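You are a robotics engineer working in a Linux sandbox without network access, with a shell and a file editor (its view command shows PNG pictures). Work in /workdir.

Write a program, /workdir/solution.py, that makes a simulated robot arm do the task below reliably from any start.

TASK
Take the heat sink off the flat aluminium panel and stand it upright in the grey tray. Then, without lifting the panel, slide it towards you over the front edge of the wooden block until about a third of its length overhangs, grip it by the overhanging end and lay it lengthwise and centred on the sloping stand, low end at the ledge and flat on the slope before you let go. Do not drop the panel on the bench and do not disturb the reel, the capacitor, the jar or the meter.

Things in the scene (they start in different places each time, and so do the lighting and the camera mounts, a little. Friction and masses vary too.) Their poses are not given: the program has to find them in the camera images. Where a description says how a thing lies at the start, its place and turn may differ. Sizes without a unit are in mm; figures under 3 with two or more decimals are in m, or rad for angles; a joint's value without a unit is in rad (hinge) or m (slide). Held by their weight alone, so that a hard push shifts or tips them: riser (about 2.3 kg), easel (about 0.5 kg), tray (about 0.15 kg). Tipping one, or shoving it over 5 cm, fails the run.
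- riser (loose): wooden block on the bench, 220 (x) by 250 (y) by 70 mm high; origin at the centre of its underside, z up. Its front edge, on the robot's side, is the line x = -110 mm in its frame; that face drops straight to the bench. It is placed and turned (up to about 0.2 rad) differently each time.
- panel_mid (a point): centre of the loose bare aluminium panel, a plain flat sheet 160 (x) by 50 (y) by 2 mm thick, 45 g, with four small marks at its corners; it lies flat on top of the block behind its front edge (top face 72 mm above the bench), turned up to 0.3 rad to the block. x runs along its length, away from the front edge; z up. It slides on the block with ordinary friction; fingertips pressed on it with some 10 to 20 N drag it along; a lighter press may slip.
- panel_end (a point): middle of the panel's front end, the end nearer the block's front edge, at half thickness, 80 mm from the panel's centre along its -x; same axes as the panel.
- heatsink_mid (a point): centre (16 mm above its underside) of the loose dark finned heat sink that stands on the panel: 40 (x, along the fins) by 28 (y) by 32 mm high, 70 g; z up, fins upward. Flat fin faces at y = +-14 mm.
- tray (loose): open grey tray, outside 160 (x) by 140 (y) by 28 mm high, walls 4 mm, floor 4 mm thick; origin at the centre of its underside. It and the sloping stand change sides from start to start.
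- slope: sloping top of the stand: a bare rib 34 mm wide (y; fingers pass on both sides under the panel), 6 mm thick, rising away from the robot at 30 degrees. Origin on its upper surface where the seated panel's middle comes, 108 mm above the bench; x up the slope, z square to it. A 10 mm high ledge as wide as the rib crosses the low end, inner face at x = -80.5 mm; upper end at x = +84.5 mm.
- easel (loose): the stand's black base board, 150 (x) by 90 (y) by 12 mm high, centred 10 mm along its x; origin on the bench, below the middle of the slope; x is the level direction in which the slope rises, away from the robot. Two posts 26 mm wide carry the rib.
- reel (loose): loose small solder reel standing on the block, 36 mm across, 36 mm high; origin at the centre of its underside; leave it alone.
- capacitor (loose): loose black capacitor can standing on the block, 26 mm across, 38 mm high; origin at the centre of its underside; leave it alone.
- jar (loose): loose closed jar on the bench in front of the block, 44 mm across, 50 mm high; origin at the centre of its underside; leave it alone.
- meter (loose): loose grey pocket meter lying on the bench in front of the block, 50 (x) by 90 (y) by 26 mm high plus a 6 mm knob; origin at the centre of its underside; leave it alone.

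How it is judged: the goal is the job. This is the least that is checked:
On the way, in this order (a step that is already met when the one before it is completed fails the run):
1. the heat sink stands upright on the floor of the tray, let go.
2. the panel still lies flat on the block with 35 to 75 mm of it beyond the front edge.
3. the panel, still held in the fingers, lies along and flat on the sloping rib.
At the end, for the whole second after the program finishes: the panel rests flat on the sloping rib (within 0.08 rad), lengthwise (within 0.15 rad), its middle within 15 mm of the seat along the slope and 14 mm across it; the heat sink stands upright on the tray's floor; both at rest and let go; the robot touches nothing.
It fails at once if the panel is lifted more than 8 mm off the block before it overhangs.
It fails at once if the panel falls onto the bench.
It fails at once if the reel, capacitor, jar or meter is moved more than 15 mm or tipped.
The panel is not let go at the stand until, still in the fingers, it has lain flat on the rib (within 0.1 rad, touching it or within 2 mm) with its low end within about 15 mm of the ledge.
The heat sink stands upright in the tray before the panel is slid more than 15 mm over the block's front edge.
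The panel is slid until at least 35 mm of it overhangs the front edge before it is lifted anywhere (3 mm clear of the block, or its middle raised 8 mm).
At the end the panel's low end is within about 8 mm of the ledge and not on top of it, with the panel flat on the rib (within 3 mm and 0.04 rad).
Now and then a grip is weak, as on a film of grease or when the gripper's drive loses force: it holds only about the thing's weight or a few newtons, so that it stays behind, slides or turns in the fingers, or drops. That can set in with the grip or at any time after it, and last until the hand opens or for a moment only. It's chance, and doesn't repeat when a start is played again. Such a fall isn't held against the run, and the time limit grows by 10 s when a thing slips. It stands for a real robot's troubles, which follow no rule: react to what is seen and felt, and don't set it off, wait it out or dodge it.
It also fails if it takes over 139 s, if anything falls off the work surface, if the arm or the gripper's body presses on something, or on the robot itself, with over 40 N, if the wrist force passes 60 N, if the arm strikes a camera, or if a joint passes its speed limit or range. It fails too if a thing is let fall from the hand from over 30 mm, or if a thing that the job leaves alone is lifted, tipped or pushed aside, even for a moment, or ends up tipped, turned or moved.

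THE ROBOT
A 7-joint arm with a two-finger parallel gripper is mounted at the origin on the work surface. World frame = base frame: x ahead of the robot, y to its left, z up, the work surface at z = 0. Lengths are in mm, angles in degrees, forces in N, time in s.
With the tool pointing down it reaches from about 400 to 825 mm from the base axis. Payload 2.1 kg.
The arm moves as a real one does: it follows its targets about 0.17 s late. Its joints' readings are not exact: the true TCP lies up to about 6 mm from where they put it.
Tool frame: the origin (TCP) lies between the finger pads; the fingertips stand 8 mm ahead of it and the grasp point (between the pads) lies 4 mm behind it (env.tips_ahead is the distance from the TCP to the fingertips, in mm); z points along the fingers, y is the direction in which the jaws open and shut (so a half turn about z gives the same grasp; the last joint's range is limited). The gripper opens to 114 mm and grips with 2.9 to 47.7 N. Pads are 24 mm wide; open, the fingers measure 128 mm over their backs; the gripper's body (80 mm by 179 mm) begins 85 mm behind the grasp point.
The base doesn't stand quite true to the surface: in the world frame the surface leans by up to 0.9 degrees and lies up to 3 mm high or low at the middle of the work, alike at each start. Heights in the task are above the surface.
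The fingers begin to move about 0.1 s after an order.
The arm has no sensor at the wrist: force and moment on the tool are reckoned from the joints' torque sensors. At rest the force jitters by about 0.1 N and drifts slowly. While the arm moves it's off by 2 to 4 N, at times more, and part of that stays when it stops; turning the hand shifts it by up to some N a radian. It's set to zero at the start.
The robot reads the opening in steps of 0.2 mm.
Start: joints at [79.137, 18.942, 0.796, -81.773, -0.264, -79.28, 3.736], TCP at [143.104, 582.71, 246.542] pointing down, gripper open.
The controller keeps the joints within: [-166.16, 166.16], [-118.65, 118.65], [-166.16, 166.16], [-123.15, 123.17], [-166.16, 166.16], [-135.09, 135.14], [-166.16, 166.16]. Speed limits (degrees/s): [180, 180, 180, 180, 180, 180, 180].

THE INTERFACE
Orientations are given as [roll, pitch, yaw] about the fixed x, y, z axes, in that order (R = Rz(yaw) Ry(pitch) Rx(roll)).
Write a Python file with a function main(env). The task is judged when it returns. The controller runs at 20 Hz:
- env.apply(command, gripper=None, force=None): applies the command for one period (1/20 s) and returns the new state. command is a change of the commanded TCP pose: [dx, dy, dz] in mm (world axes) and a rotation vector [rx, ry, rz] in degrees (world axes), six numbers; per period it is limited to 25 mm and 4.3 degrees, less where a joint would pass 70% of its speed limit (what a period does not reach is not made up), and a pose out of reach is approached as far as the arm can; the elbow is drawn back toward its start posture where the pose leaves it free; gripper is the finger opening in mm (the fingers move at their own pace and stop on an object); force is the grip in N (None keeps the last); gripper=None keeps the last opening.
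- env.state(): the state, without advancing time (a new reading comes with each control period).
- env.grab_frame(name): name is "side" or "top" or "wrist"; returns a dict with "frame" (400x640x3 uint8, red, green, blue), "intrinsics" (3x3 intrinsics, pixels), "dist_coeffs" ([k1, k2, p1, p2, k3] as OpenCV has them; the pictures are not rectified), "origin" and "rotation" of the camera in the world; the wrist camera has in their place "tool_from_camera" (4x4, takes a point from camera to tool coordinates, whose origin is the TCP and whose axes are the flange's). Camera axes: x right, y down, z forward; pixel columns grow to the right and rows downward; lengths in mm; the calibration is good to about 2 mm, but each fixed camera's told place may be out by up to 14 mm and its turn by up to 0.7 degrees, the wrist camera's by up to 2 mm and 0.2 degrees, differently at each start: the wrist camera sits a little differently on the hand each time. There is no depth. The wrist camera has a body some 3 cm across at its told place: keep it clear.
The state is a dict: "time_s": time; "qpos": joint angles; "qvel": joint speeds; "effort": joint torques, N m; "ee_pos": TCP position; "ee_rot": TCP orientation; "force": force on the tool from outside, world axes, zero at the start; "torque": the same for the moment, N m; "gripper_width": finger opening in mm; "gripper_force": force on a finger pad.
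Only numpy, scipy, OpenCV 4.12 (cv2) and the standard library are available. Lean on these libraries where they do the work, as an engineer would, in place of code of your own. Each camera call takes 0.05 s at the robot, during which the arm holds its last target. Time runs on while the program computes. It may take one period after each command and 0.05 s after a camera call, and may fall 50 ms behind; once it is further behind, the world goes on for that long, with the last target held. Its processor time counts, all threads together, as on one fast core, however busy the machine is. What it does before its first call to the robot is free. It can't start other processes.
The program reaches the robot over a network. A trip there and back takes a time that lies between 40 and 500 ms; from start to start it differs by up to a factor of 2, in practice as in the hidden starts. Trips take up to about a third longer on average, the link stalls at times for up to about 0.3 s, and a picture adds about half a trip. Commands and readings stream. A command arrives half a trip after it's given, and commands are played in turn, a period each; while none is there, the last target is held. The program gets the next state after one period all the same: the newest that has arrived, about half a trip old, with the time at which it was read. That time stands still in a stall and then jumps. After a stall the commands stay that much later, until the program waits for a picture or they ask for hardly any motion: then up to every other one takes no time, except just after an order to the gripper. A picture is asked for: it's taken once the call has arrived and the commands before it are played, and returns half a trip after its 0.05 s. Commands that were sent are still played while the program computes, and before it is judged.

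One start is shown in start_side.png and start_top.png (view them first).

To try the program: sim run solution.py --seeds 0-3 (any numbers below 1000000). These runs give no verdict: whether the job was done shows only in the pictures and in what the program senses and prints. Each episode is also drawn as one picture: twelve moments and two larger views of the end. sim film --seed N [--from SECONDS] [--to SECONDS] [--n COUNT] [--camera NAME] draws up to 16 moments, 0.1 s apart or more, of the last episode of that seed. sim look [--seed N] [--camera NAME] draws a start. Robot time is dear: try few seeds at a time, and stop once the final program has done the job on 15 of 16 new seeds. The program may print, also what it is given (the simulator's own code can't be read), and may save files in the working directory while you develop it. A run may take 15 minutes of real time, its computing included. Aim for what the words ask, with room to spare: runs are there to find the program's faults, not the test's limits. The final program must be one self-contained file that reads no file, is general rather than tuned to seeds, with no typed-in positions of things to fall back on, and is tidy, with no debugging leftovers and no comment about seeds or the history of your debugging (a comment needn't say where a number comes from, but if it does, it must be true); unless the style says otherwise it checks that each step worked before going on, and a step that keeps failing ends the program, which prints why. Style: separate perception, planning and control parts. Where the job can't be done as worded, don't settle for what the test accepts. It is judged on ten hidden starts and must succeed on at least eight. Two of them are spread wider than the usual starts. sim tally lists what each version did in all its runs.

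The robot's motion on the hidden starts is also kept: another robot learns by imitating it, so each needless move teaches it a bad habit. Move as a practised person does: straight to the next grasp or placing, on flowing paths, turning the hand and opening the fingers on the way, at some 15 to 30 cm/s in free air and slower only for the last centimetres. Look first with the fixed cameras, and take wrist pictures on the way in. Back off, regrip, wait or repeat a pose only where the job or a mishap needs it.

View /workdir/start_side.png

View /workdir/start_top.png

```bash
cd /workdir; ls -la; sim --help; sim run --help; sim look --help; sim film --help; nproc; python3 -V; python3 -c "import numpy,scipy,cv2;print(numpy.__version__,scipy.__version__,cv2.__version__)"
```

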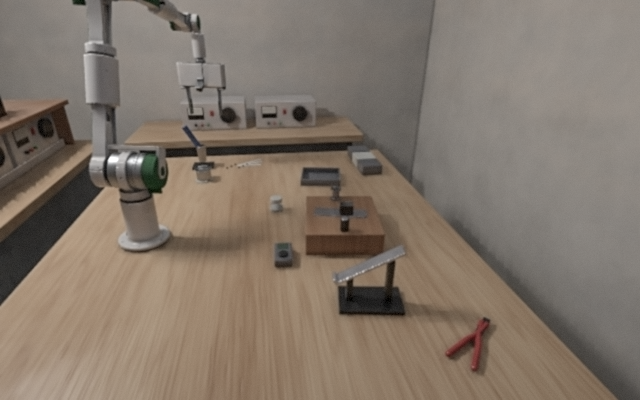

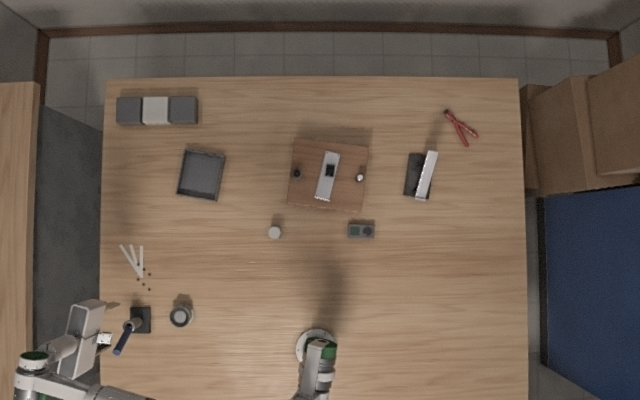

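```text
total 616
drwxr-xr-x  3 agent agent   4096 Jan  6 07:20 .
drwxr-xr-x 23 root  root    4096 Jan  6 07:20 ..
drwxr-xr-x  2 agent agent   4096 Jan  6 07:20 pics
-rw-r--r--  1 agent agent 302624 Jan  1  1970 start_side.png
-rw-r--r--  1 agent agent 313218 Jan  1  1970 start_top.png
usage: sim [-h] {run,look,film,tally} ...

positional arguments:
  {run,look,film,tally}

options:
  -h, --help            show this help message and exit
usage: sim run [-h] [--seeds SEEDS] [--film] program

positional arguments:
  program

options:
  -h, --help     show this help message and exit
  --seeds SEEDS
  --film
usage: sim look [-h] [--seed SEED] [--camera CAMERA]

options:
  -h, --help       show this help message and exit
  --seed SEED
  --camera CAMERA
usage: sim film [-h] [--seed SEED] [--from START] [--to STOP] [--n N]
                [--camera CAMERA]

options:
  -h, --help       show this help message and exit
  --seed SEED
  --from START
  --to STOP
  --n N
  --camera CAMERA
4
Python 3.13.15
2.3.5 1.16.1 4.12.0
```

```bash
cd /workdir; sim look --seed 1; sim look --seed 1 --camera wrist; sim look --seed 2 --camera top; ls -la pics; sim tally
```

```text
picture: /workdir/pics/look_1.png
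picture: /workdir/pics/look_2.png
picture: /workdir/pics/look_3.png
total 976
drwxr-xr-x 2 agent agent   4096 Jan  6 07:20 .
drwxr-xr-x 3 agent agent   4096 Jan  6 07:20 ..
-rw-r--r-- 1 agent agent 308462 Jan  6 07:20 look_1.png
-rw-r--r-- 1 agent agent 355625 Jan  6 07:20 look_2.png
-rw-r--r-- 1 agent agent 319514 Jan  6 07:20 look_3.png
no runs yet
```

View /workdir/pics/look_1.png

View /workdir/pics/look_2.png

View /workdir/pics/look_3.png

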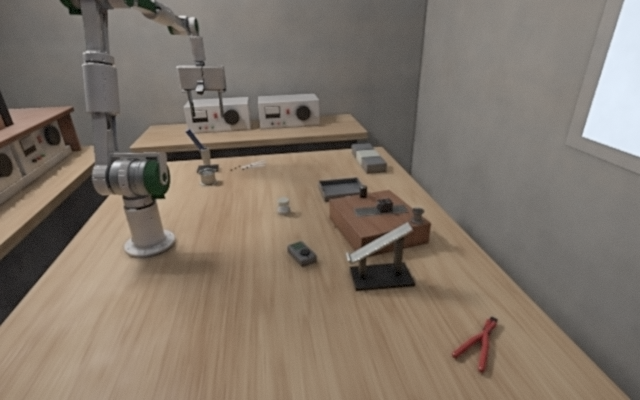

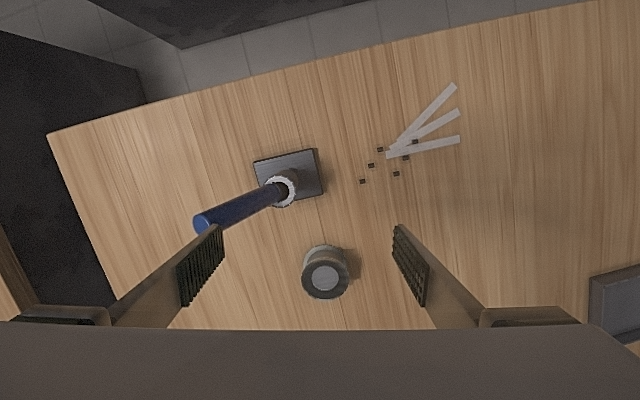

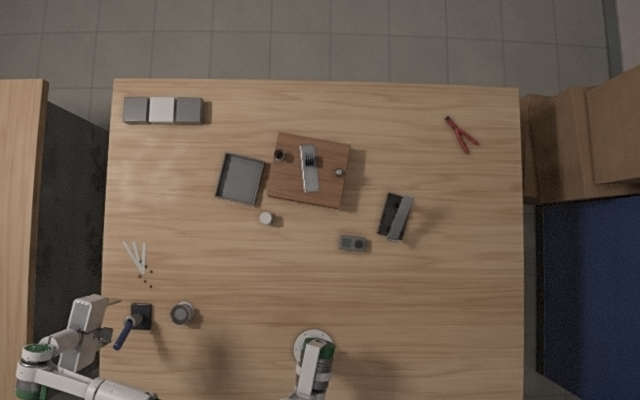

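```bash
mkdir -p /workdir/dev/data; cd /workdir; cat > dev/probe0.py <<'E'
import numpy as np, pickle, time, os
def main(env):
    np.set_printoptions(precision=3, suppress=True)
    s=env.state(); out={'s':s}
    print([a for a in dir(env) if not a.startswith('_')], env.tips_ahead)
    print(s)
    for n in ('top','side','wrist'):
        f=env.grab_frame(n); out[n]=f
        print(n, env.state()['time_s'], {k:v for k,v in f.items() if k!='frame'})
    pickle.dump(out,open('/workdir/dev/data/p0_%d.pkl'%time.time_ns(),'wb'))
E
sim run dev/probe0.py --seeds 0-1; ls -la dev/data pics
for s in 3 4 5 6 7 8 9 10 11 12 13 14; do sim look --seed $s --camera top; done
```

```text
seed 0: ran (2.77 s)
  peaks (forces smoothed over 0.04 s; joint_speed as a share of its limit): {'wrist_N': 0.29, 'joint_speed': 0.0}
  printed:
    ['Unreachable', 'apply', 'grab_frame', 'state', 'tips_ahead'] 8.0
    {'time_s': 0.0, 'qpos': array([ 79.036,  18.942,   0.98 , -81.778,  -0.022, -79.088,   3.771]), 'qvel': array([-0.234, -0.1  , -0.227,  0.019, -0.407,  0.283, -0.244]), 'effort': array([  0.1  , -24.22 ,  -0.836,  12.515,  -0.359,  -0.014,   0.012]), 'ee_pos': array([141.259, 584.35 , 246.248]), 'ee_rot': array([-179.692,   -0.174,   76.196]), 'force': array([0., 0., 0.]), 'torque': array([-0.002, -0.001, -0.003]), 'gripper_force': 0.0, 'gripper_width': 113.62799999999999}
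    top 0.35 {'intrinsics': array([[404.804,   0.   , 319.254],
           [  0.   , 404.804, 197.818],
           [  0.   ,   0.   ,   1.   ]]), 'dist_coeffs': array([-0.08,  0.  ,  0.  ,  0.  ,  0.  ]), 'origin': array([ 419.343,  -16.051, 1391.869]), 'rotation': array([-175.518,    0.29 ,  -90.747])}
    side 0.825 {'intrinsics': array([[371.287,   0.   , 319.876],
           [  0.   , 371.287, 201.737],
           [  0.   ,   0.   ,   1.   ]]), 'dist_coeffs': array([0.02, 0.  , 0.  , 0.  , 0.  ]), 'origin': array([  372.62 , -1030.525,   572.275]), 'rotation': array([-115.305,   -0.321,   -7.968])}
    wrist 1.325 {'intrinsics': array([[283.982,   0.   , 320.594],
           [  0.   , 283.982, 199.325],
           [  0.   ,   0.   ,   1.   ]]), 'dist_coeffs': array([-0.051,  0.   ,  0.   ,  0.   ,  0.   ]), 'tool_from_camera': array([[  -0.002,   -0.969,   -0.246,   73.532],
           [   1.   ,   -0.001,   -0.001,    8.132],
           [   0.001,   -0.246,    0.969, -171.015],
           [   0.   ,    0.   ,    0.   ,    1.   ]])}
seed 1: ran (3.42 s)
  peaks (forces smoothed over 0.04 s; joint_speed as a share of its limit): {'wrist_N': 0.29, 'joint_speed': 0.0}
  printed:
    ['Unreachable', 'apply', 'grab_frame', 'state', 'tips_ahead'] 8.0
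    {'time_s': 0.0, 'qpos': array([ 79.037,  18.943,   0.979, -81.779,  -0.022, -79.086,   3.769]), 'qvel': array([-0.201, -0.017,  0.2  ,  0.213, -0.379,  0.114, -0.18 ]), 'effort': array([  0.102, -24.207,  -0.829,  12.53 ,  -0.348,  -0.009,   0.012]), 'ee_pos': array([141.261, 584.354, 246.237]), 'ee_rot': array([-179.692,   -0.174,   76.197]), 'force': array([0., 0., 0.]), 'torque': array([ 0.003, -0.006,  0.002]), 'gripper_force': 0.0, 'gripper_width': 113.62799999999999}
    top 0.4917 {'intrinsics': array([[404.804,   0.   , 319.254],
           [  0.   , 404.804, 197.818],
           [  0.   ,   0.   ,   1.   ]]), 'dist_coeffs': array([-0.08,  0.  ,  0.  ,  0.  ,  0.  ]), 'origin': array([ 391.887,   -2.547, 1406.554]), 'rotation': array([-175.003,    0.821,  -91.136])}
    side 1.1917 {'intrinsics': array([[371.287,   0.   , 319.876],
           [  0.   , 371.287, 201.737],
           [  0.   ,   0.   ,   1.   ]]), 'dist_coeffs': array([0.02, 0.  , 0.  , 0.  , 0.  ]), 'origin': array([  372.352, -1017.12 ,   587.735]), 'rotation': array([-116.355,    1.417,   -9.008])}
    wrist 1.9 {'intrinsics': array([[283.982,   0.   , 320.594],
           [  0.   , 283.982, 199.325],
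           [  0.   ,   0.   ,   1.   ]]), 'dist_coeffs': array([-0.051,  0.   ,  0.   ,  0.   ,  0.   ]), 'tool_from_camera': array([[  -0.002,   -0.969,   -0.246,   73.532],
           [   1.   ,   -0.001,   -0.001,    8.132],
           [   0.001,   -0.246,    0.969, -171.014],
           [   0.   ,    0.   ,    0.   ,    1.   ]])}
2 run
dev/data:
total 4512
drwxr-xr-x 2 agent agent    4096 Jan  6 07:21 .
drwxr-xr-x 3 agent agent    4096 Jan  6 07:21 ..
-rw-r--r-- 1 agent agent 2305931 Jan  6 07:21 p0_1799220087711371190.pkl
-rw-r--r-- 1 agent agent 2305931 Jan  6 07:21 p0_1799220088078214808.pkl

pics:
total 976
drwxr-xr-x 2 agent agent   4096 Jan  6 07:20 .
drwxr-xr-x 4 agent agent   4096 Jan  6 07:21 ..
-rw-r--r-- 1 agent agent 308462 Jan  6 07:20 look_1.png
-rw-r--r-- 1 agent agent 355625 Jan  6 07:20 look_2.png
-rw-r--r-- 1 agent agent 319514 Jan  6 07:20 look_3.png
picture: /workdir/pics/look_4.png
picture: /workdir/pics/look_5.png
picture: /workdir/pics/look_6.png
picture: /workdir/pics/look_7.png
picture: /workdir/pics/look_8.png
picture: /workdir/pics/look_9.png
picture: /workdir/pics/look_10.png
picture: /workdir/pics/look_11.png
picture: /workdir/pics/look_12.png
picture: /workdir/pics/look_13.png
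picture: /workdir/pics/look_14.png
picture: /workdir/pics/look_15.png
```

```bash
cd /workdir; python3 -c "
import cv2,numpy as np
ims=[cv2.resize(cv2.imread(f'pics/look_{i}.png')[60:290,100:530],None,fx=1.4,fy=1.4,interpolation=cv2.INTER_CUBIC) for i in range(4,16)]
cv2.imwrite('dev/m.png',np.vstack([np.hstack(ims[i:i+3]) for i in range(0,12,3)]))
a=cv2.resize(cv2.imread('start_top.png')[120:260,160:460],None,fx=4,fy=4,interpolation=cv2.INTER_CUBIC)
b=cv2.resize(cv2.imread('start_side.png')[160:330,200:500],None,fx=4,fy=4,interpolation=cv2.INTER_CUBIC)
cv2.imwrite('dev/m2.png',np.vstack([a,b]))
"
```

View /workdir/dev/m.png

View /workdir/dev/m2.png

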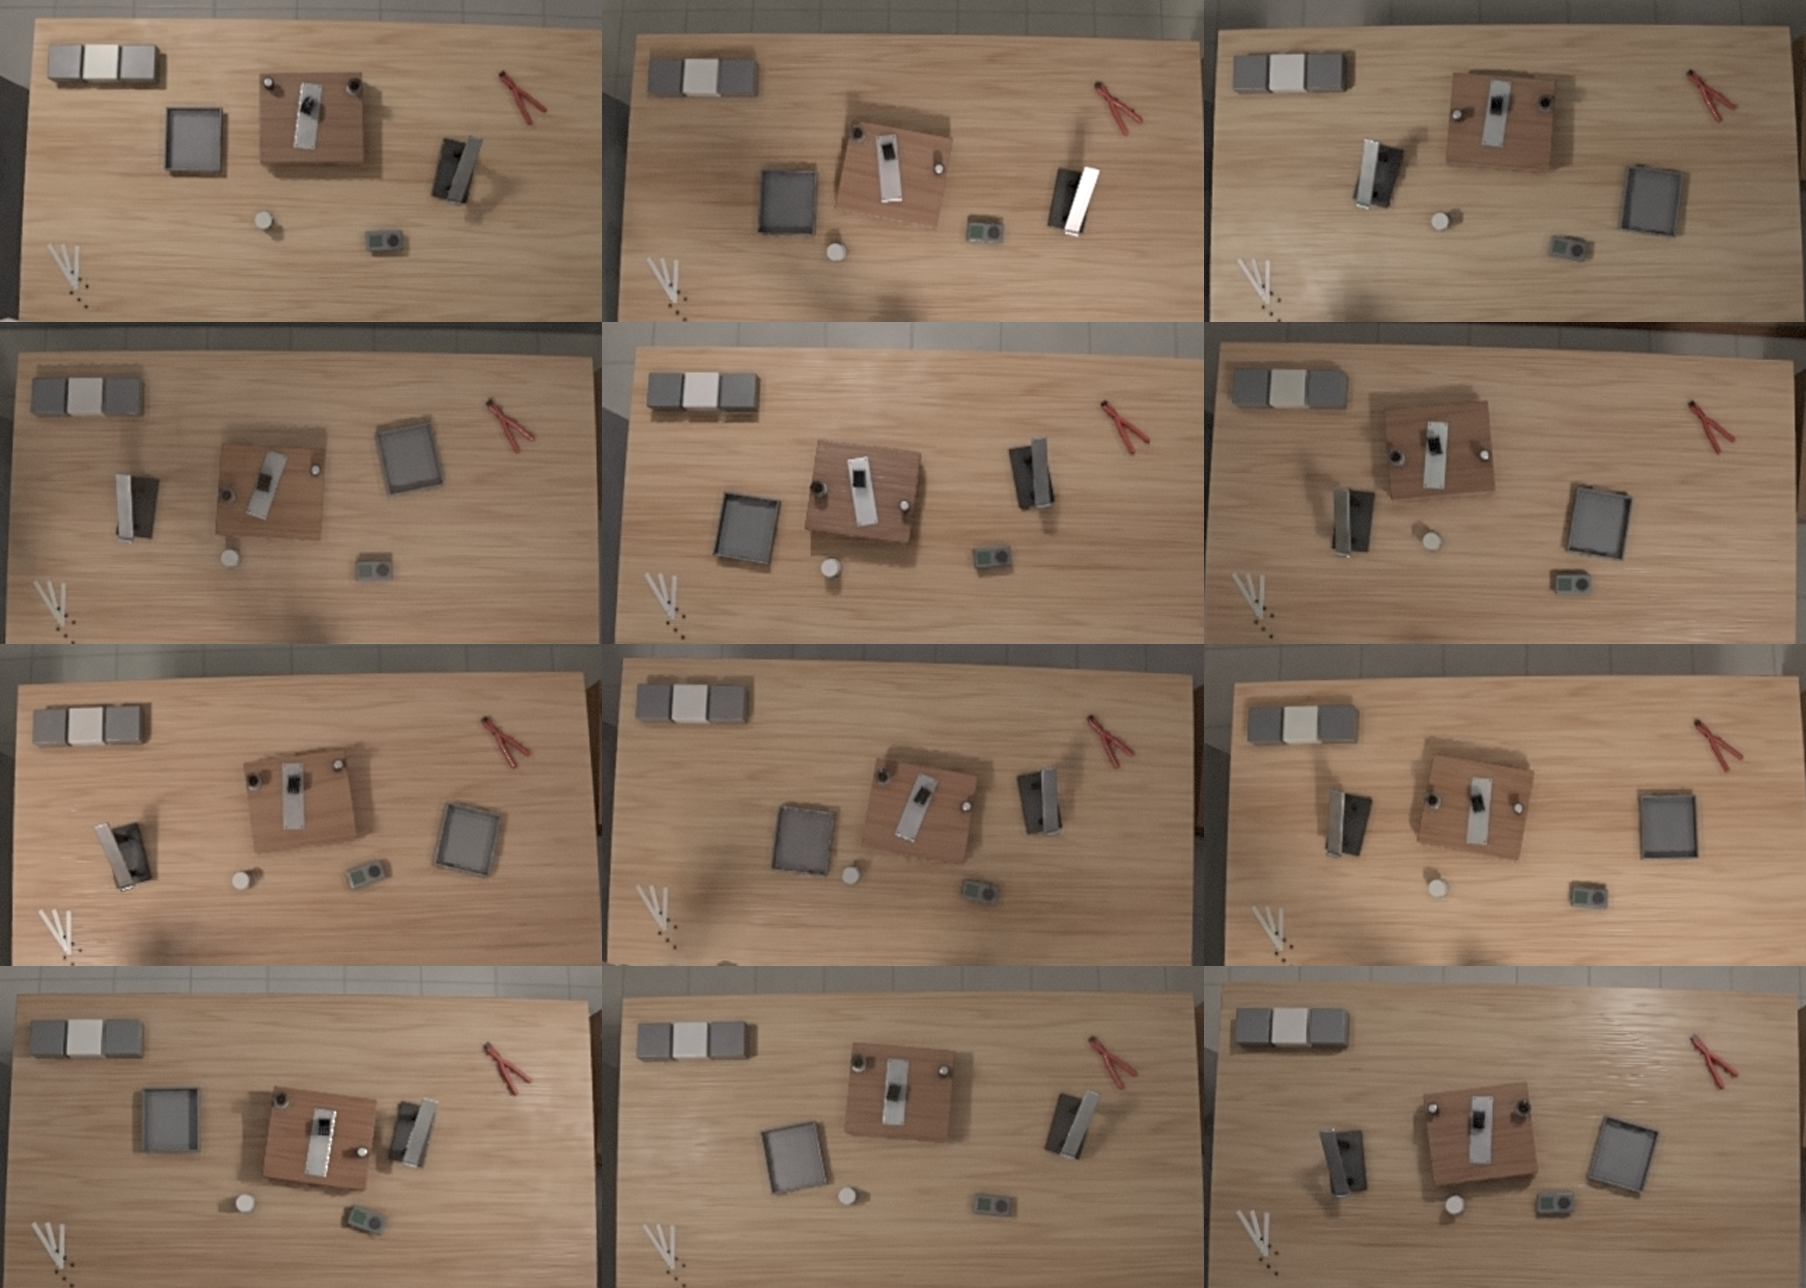

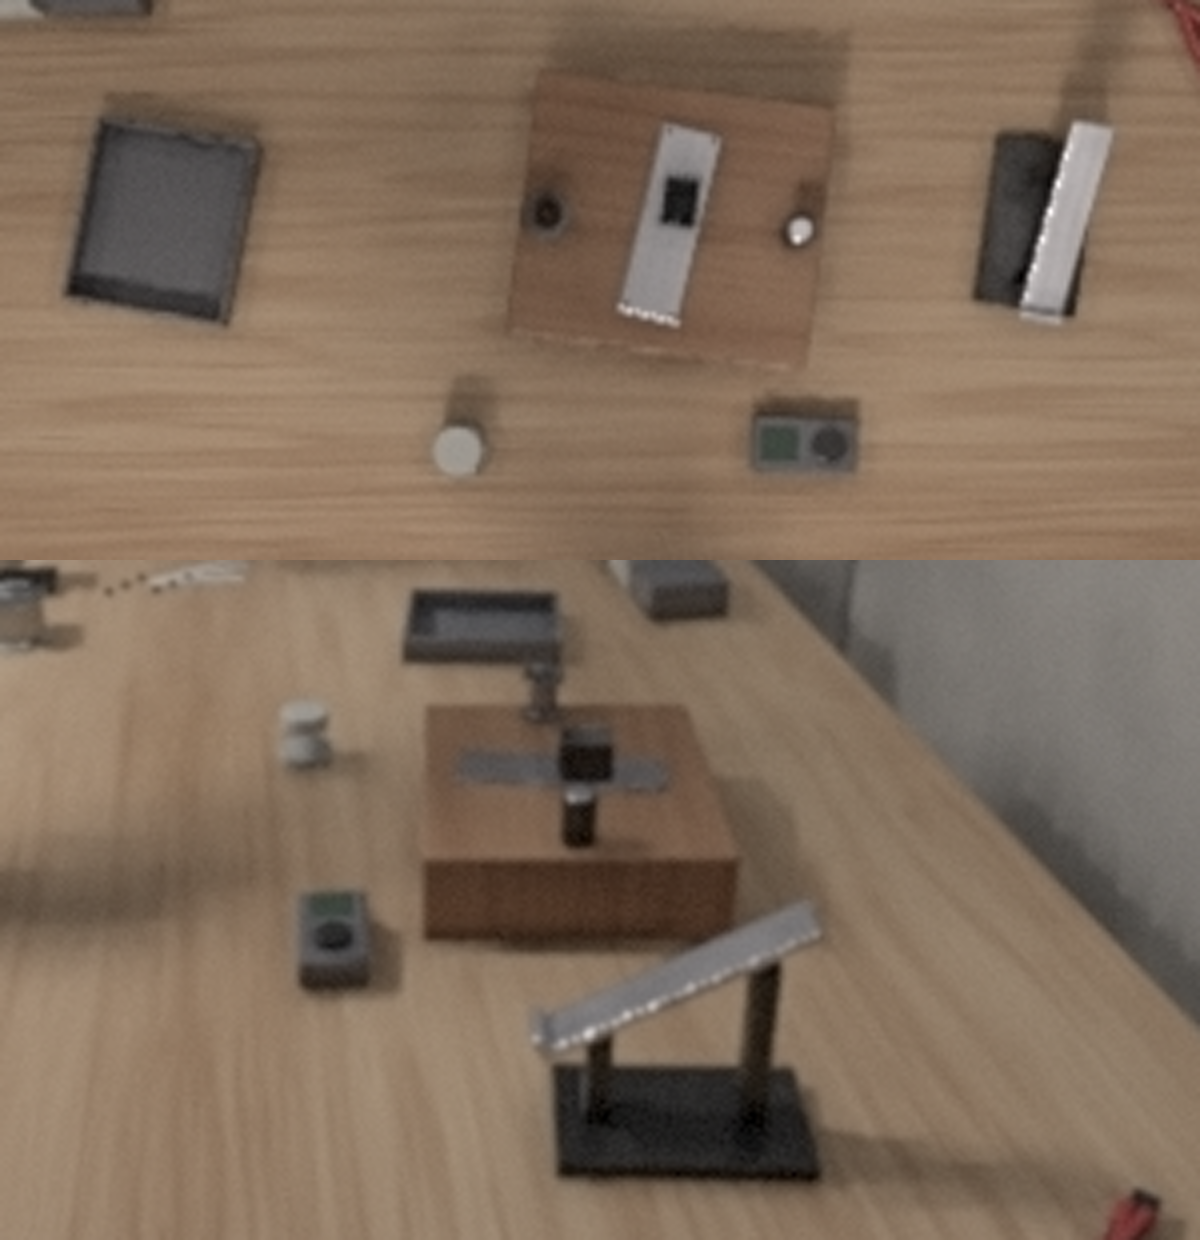

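```bash
cd /workdir; cat > dev/feat.py <<'E'
import cv2,numpy as np
rows=[]
for i in (4,5,7,9,15,13):
    im=cv2.imread(f'pics/look_{i}.png')[60:290,100:530]
    f=cv2.GaussianBlur(im.astype(np.float32),(0,0),0.7)+4
    b,g,r=cv2.split(f)
    warm=np.log(r/b); red=np.log(r/g)
    hue=red-0.5*warm
    print(i,np.median(warm),np.median(red),np.percentile(warm,2))
    rows.append(np.hstack([im]+[cv2.cvtColor(np.clip(a*255,0,255).astype(np.uint8),8) for a in (warm*1.3,red*2.2,hue*5+.5)]))
cv2.imwrite('dev/m.png',np.vstack(rows))
E
python3 dev/feat.py
```

View /workdir/dev/m.png

```text
4 0.37098816 0.16945483 0.05151327
5 0.38971308 0.18758017 0.043179654
7 0.3790952 0.18529487 0.07119893
9 0.384862 0.18738948 0.036469407
15 0.35721287 0.16653988 0.029864471
13 0.36298054 0.17491153 0.040345144
```

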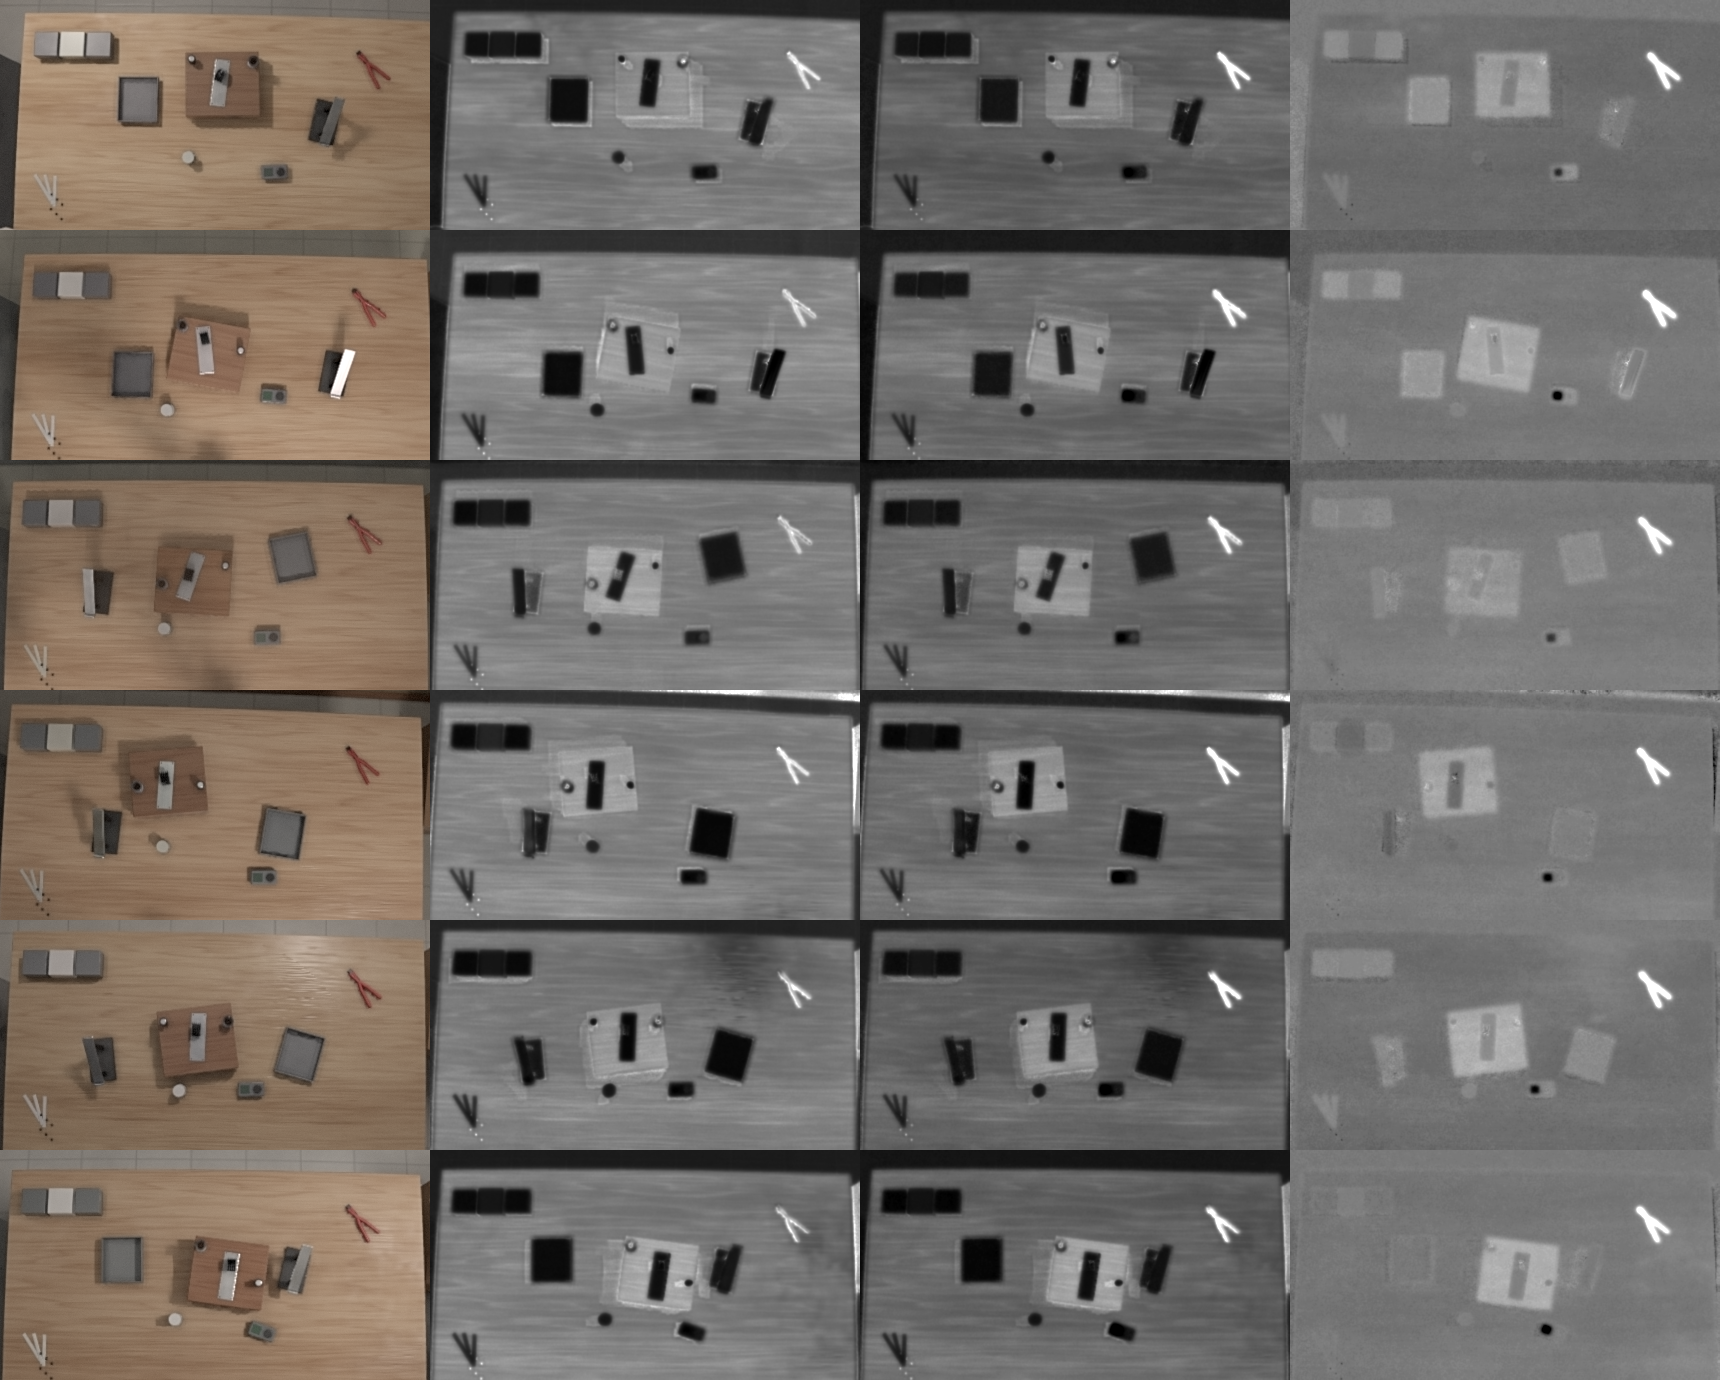

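```bash
cd /workdir; cat > dev/base.py <<'E'
import numpy as np, cv2
from scipy.spatial.transform import Rotation as Rot
cv2.setNumThreads(1)
def euler(a): return Rot.from_euler('xyz',a,degrees=True).as_matrix()
class View:
    def __init__(s,shot,state=None):
        s.img=shot['frame']; s.K=shot['intrinsics']; s.dist=shot['dist_coeffs']
        if 'tool_from_camera' in shot:
            R=euler(state['ee_rot']); T=shot['tool_from_camera']
            s.R=R@T[:3,:3]; s.o=state['ee_pos']+R@T[:3,3]
        else: s.R=euler(shot['rotation']); s.o=shot['origin']
        r,g,b=cv2.split(cv2.GaussianBlur(s.img.astype(np.float32),(0,0),0.7))
        warm=(r-b)/(r+b+50)
        s.grey=np.clip((0.14-warm)/0.07,0,1)
        hue=np.log((r+4)/(g+4))-0.5*np.log((r+4)/(b+4))
        s.red=np.clip((hue-np.median(hue[warm>0.12]))/0.04,0,1)*(1-s.grey)
        s.lum=(r+g+b)/3
    def project(s,P):
        c=(P-s.o)@s.R; n=c[...,:2]/c[...,2:]
        r2=(n**2).sum(-1,keepdims=True)
        return n*(1+s.dist[0]*r2)*s.K[0,0]+s.K[:2,2]
    def plan(s,f,c,half,z,cell):
        xs=np.arange(-half[0],half[0]+1e-6,cell)+c[0]; ys=np.arange(-half[1],half[1]+1e-6,cell)+c[1]
        P=np.stack(np.broadcast_arrays(xs[:,None],ys[None],z),-1)
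        uv=s.project(P).astype(np.float32)
        return cv2.remap(f,uv,None,cv2.INTER_LINEAR),xs,ys
def find_rect(v,f,size,z,c,half,yaws,cell=4,rim=12):
    m,xs,ys=v.plan(f,c,np.add(half,np.hypot(*size)/2+rim),z,cell)
    n=int((np.hypot(*size)/2+rim)/cell); g=np.arange(-n,n+1)*cell
    best=(-9,)
    for a in yaws:
        u=g[:,None]*np.cos(a)+g[None]*np.sin(a); w=-g[:,None]*np.sin(a)+g[None]*np.cos(a)
        d=np.maximum(abs(u)-size[0]/2,abs(w)-size[1]/2)
        i=np.clip(.5-d/cell,0,1); o=np.clip(.5-(d-rim)/cell,0,1)-i
        sc=cv2.matchTemplate(m,(i/i.sum()-o/o.sum()).astype(np.float32),cv2.TM_CCORR)
        _,mx,_,(j,k)=cv2.minMaxLoc(sc)
        if mx>best[0]: best=(mx,xs[k+n],ys[j+n],a)
    return best
def rectpts(p,size,z):
    c,s=np.cos(p[2]),np.sin(p[2]); q=np.array([[1,1],[1,-1],[-1,-1],[-1,1]])*size/2
    return np.c_[q@np.array([[c,s],[-s,c]])+p[:2],np.full(4,z)]
def coarse(v):
    Y=np.arange(-.6,.61,.06)
    b=find_rect(v,v.red,(220,250),70,(600,0),(220,300),Y,6)
    p=find_rect(v,v.grey,(160,50),72,b[1:3],(60,70),b[3]+Y*.8)
    g=v.grey.copy()
    def wipe(o,size,z): cv2.fillConvexPoly(g,np.int32(v.project(rectpts(np.array(o[1:]),np.array(size),z))),0)
    wipe(b,(220,250),70)
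    t=find_rect(v,g,(160,140),24,(580,0),(220,520),Y,6)
    wipe(t,(180,160),24)
    e=find_rect(v,g,(150,90),12,(580,-np.sign(t[2]-b[2])*320+b[2]),(220,220),Y,6)
    return b,p,t,e
E
cat > dev/t1.py <<'E'
import sys; sys.path.insert(0,'dev')
from base import *
import pickle,glob,time
d=pickle.load(open(sorted(glob.glob('dev/data/p0*'))[0],'rb'))
ims=[]
for i in range(4,16):
    sh=dict(d['top']); sh['frame']=cv2.imread(f'pics/look_{i}.png')[...,::-1].copy()
    t0=time.time();v=View(sh); r=coarse(v); print(i-1,np.round(r,2).tolist(),round(time.time()-t0,2))
    im=sh['frame'][...,::-1].copy()
    for o,sz,z in zip(r,[(220,250),(160,50),(160,140),(150,90)],[70,72,24,12]):
        cv2.polylines(im,[np.int32(v.project(rectpts(np.array(o[1:]),np.array(sz),z))+.5)],True,(0,255,0))
    ims.append(im[60:290,100:530])
cv2.imwrite('dev/m.png',np.vstack([np.hstack(ims[i:i+3]) for i in range(0,12,3)]))
E
python3 dev/t1.py
```

View /workdir/dev/m.png

```text
3 [[0.49, 687.49, 1.49, -0.0], [0.78, 695.68, 11.68, -0.14], [0.74, 655.7, 297.7, -0.0], [0.74, 560.54, -349.97, -0.3]] 0.05
4 [[0.54, 561.49, 49.49, -0.18], [0.85, 569.68, 63.68, 0.06], [0.84, 499.7, 315.7, -0.06], [0.73, 482.54, -385.97, -0.3]] 0.04
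5 [[0.46, 687.49, 37.49, -0.12], [0.8, 703.68, 47.68, -0.17], [0.7, 487.7, -326.3, -0.18], [0.59, 572.54, 350.03, -0.24]] 0.04
6 [[0.27, 567.49, 103.49, -0.06], [0.81, 583.68, 109.68, -0.35], [0.77, 649.7, -242.3, 0.18], [0.58, 554.54, 452.03, -0.0]] 0.04
7 [[0.43, 567.49, 121.49, -0.18], [0.74, 567.68, 123.68, 0.16], [0.8, 493.7, 417.7, -0.18], [0.73, 602.54, -289.97, -0.0]] 0.04
8 [[0.36, 669.49, 187.49, 0.06], [0.81, 657.68, 193.68, -0.08], [0.79, 487.7, -200.3, -0.18], [0.71, 512.54, 410.03, -0.0]] 0.04
9 [[0.29, 597.49, 31.49, 0.12], [0.85, 609.68, 45.68, 0.02], [0.85, 499.7, -380.3, -0.24], [0.7, 476.54, 470.03, 0.36]] 0.04
10 [[0.55, 573.49, -10.51, -0.18], [0.85, 581.68, -4.32, -0.42], [0.82, 511.7, 279.7, -0.12], [0.75, 590.54, -313.97, -0.0]] 0.04
11 [[0.37, 585.49, 97.49, -0.18], [0.84, 573.68, 91.68, -0.08], [0.87, 529.7, -374.3, -0.0], [0.74, 554.54, 428.03, -0.18]] 0.03
12 [[0.49, 555.49, -16.51, -0.18], [0.84, 547.68, -18.32, -0.18], [0.68, 619.7, 351.7, -0.0], [0.71, 566.54, -241.97, -0.3]] 0.03
13 [[0.51, 675.49, 31.49, -0.12], [0.81, 671.68, 45.68, -0.12], [0.73, 523.7, 297.7, 0.18], [0.72, 584.54, -385.97, -0.42]] 0.04
14 [[0.46, 573.49, 91.49, 0.12], [0.81, 581.68, 85.68, -0.07], [0.69, 517.7, -260.3, -0.3], [0.57, 512.54, 434.03, 0.3]] 0.04
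```

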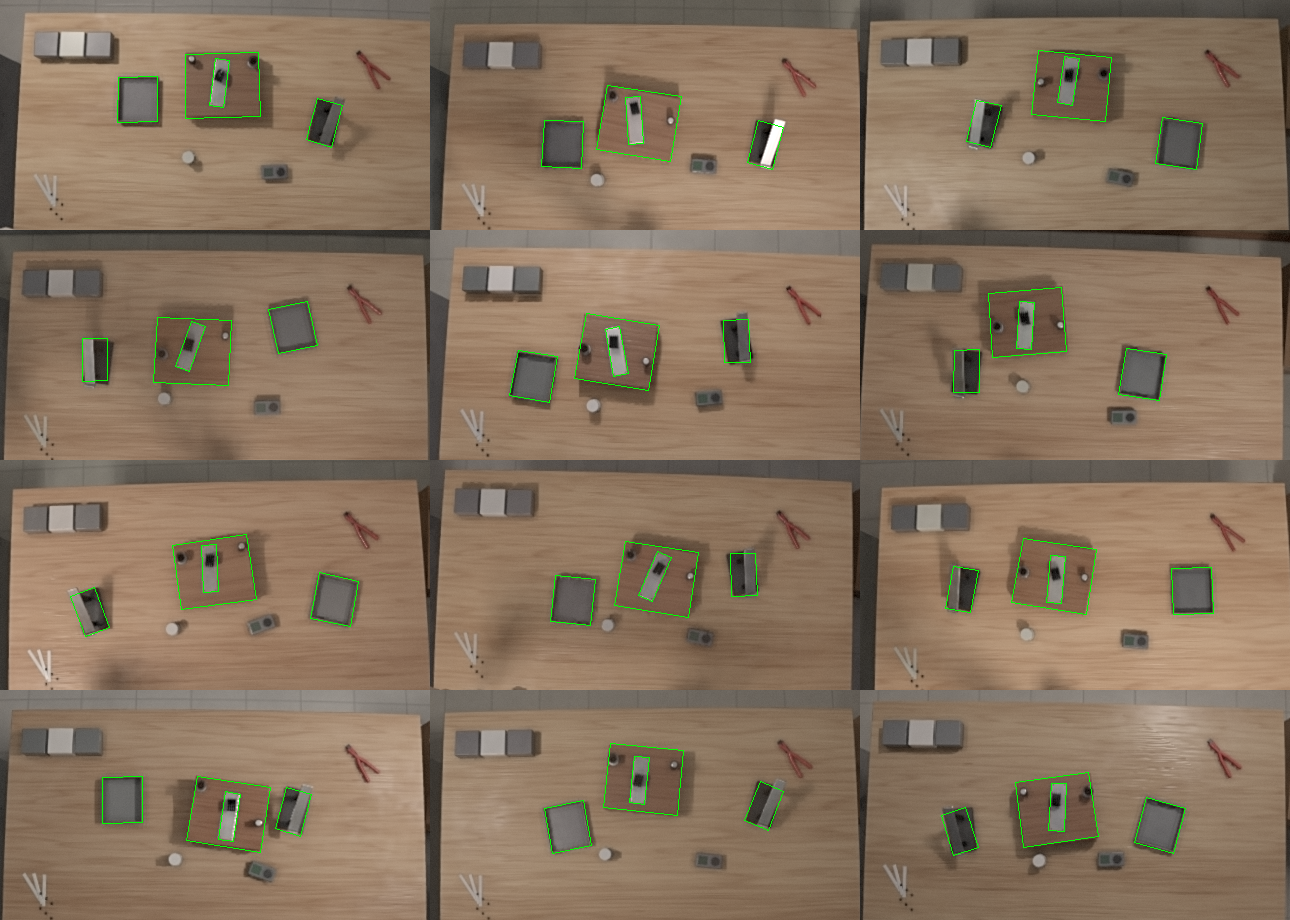

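```bash
cd /workdir; cat > dev/rec.py <<'E'

import pickle as _pk, time as _tm, traceback as _tb
class _Rec:
    def __init__(s,env): s.env=env; s.log=[]; s.tips_ahead=env.tips_ahead
    def apply(s,c,gripper=None,force=None):
        st=s.env.apply(c,gripper=gripper,force=force); s.log.append(('a',np.array(c),gripper,force,st)); return st
    def state(s): return s.env.state()
    def grab_frame(s,n):
        f=s.env.grab_frame(n); s.log.append(('f',n,f,s.env.state())); return f
_main=main
def main(env):
    r=_Rec(env)
    try: _main(r)
    finally:
        name='/workdir/dev/data/r_%d.pkl'%(_tm.time_ns()//1000000); _pk.dump(r.log,open(name,'wb')); print('LOG',name)
E
cat > dev/p1.py <<'E'
def toolR(yaw,tilt): return Rot.from_euler('ZYX',[yaw,-tilt,np.pi]).as_matrix()
class Arm:
    def __init__(s,env):
        s.env=env; st=env.state(); s.p=st['ee_pos'].copy(); s.R=euler(st['ee_rot'])
    def go(s,p,R,v=200,**k):
        p=np.array(p,float); d=p-s.p; rv=Rot.from_matrix(R@s.R.T).as_rotvec(degrees=True)
        n=int(max(np.linalg.norm(d)/v,np.linalg.norm(rv)/50)*20)+8
        u=np.linspace(0,1,n+1); w=np.diff(u*u*(3-2*u))
        for a in w: st=s.env.apply(np.r_[d*a,rv*a],**k)
        s.p=p; s.R=R
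    def wait(s,n,**k):
        for _ in range(n): st=s.env.apply(np.zeros(6),**k)
        return st
def main(env):
    np.set_printoptions(precision=2,suppress=True)
    b,p,t,e=coarse(View(env.grab_frame('top'))); env.grab_frame('side')
    a=Arm(env)
    R=toolR(p[3],0); d=np.array([np.cos(p[3]),np.sin(p[3]),0]); c=np.array([p[1],p[2],0])
    a.go(c+[0,0,190],R,gripper=60); a.wait(6); env.grab_frame('wrist')
    a.go(c-d*15+[0,0,150],R); a.wait(6); env.grab_frame('wrist')
    a.go(c-d*55+[0,0,130],R,gripper=20); a.wait(6); env.grab_frame('wrist')
    a.go(c-d*55+[0,0,92],R); st=a.wait(10); f0=st['force'][2]
    for i in range(120):
        st=env.apply([0,0,-.25,0,0,0]); a.p[2]-=.25
        if st['force'][2]-f0>10: break
    a.wait(20); env.grab_frame('wrist')
    a.go(a.p+[0,0,130],R,gripper=50)
    R=toolR(e[3],0); d=np.array([np.cos(e[3]),np.sin(e[3]),0]); c=np.array([e[1],e[2],0]); n=np.array([-d[1],d[0],0])*np.sign(b[2]-e[2])
    a.go(c-d*60+n*80+[0,0,190],R); a.wait(6); env.grab_frame('wrist')
    R=toolR(e[3],np.radians(30))
    a.go(c-d*90+n*80+[0,0,160],R); a.wait(6); env.grab_frame('wrist')
    a.go(c-d*75+[0,0,125],R); st=a.wait(10); env.grab_frame('wrist'); print(st,a.p)
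E
cat dev/base.py dev/p1.py dev/rec.py > dev/run.py; sim run dev/run.py --seeds 4
```

```text
seed 4: ran (24.87 s, 0.05 s of it while the program computed)
  peaks (forces smoothed over 0.04 s; joint_speed as a share of its limit): {'wrist_N': 23.48, 'joint_speed': 0.32}
  printed:
    {'time_s': 22.7667, 'qpos': array([ -29.41,    8.94,  -16.3 , -116.32,   30.04,  -31.5 ,  -50.08]), 'qvel': array([-5.29,  4.34,  1.56,  2.99,  7.17, -1.12, -8.19]), 'effort': array([ -3.98, -10.78,  -2.53,  14.67,  -0.88,   2.37,  -0.49]), 'ee_pos': array([ 425.97, -364.8 ,  125.52]), 'ee_rot': array([179.34, -29.6 , -17.24]), 'force': array([ 0.74,  7.83, -1.58]), 'torque': array([1.37, 0.12, 0.23]), 'gripper_force': 0.0, 'gripper_width': 49.98} [ 428.89 -363.81  125.  ]
    LOG /workdir/dev/data/r_1799220225228.pkl
seed 4 drawn, picture: /workdir/pics/film_3_4.png
1 run
```

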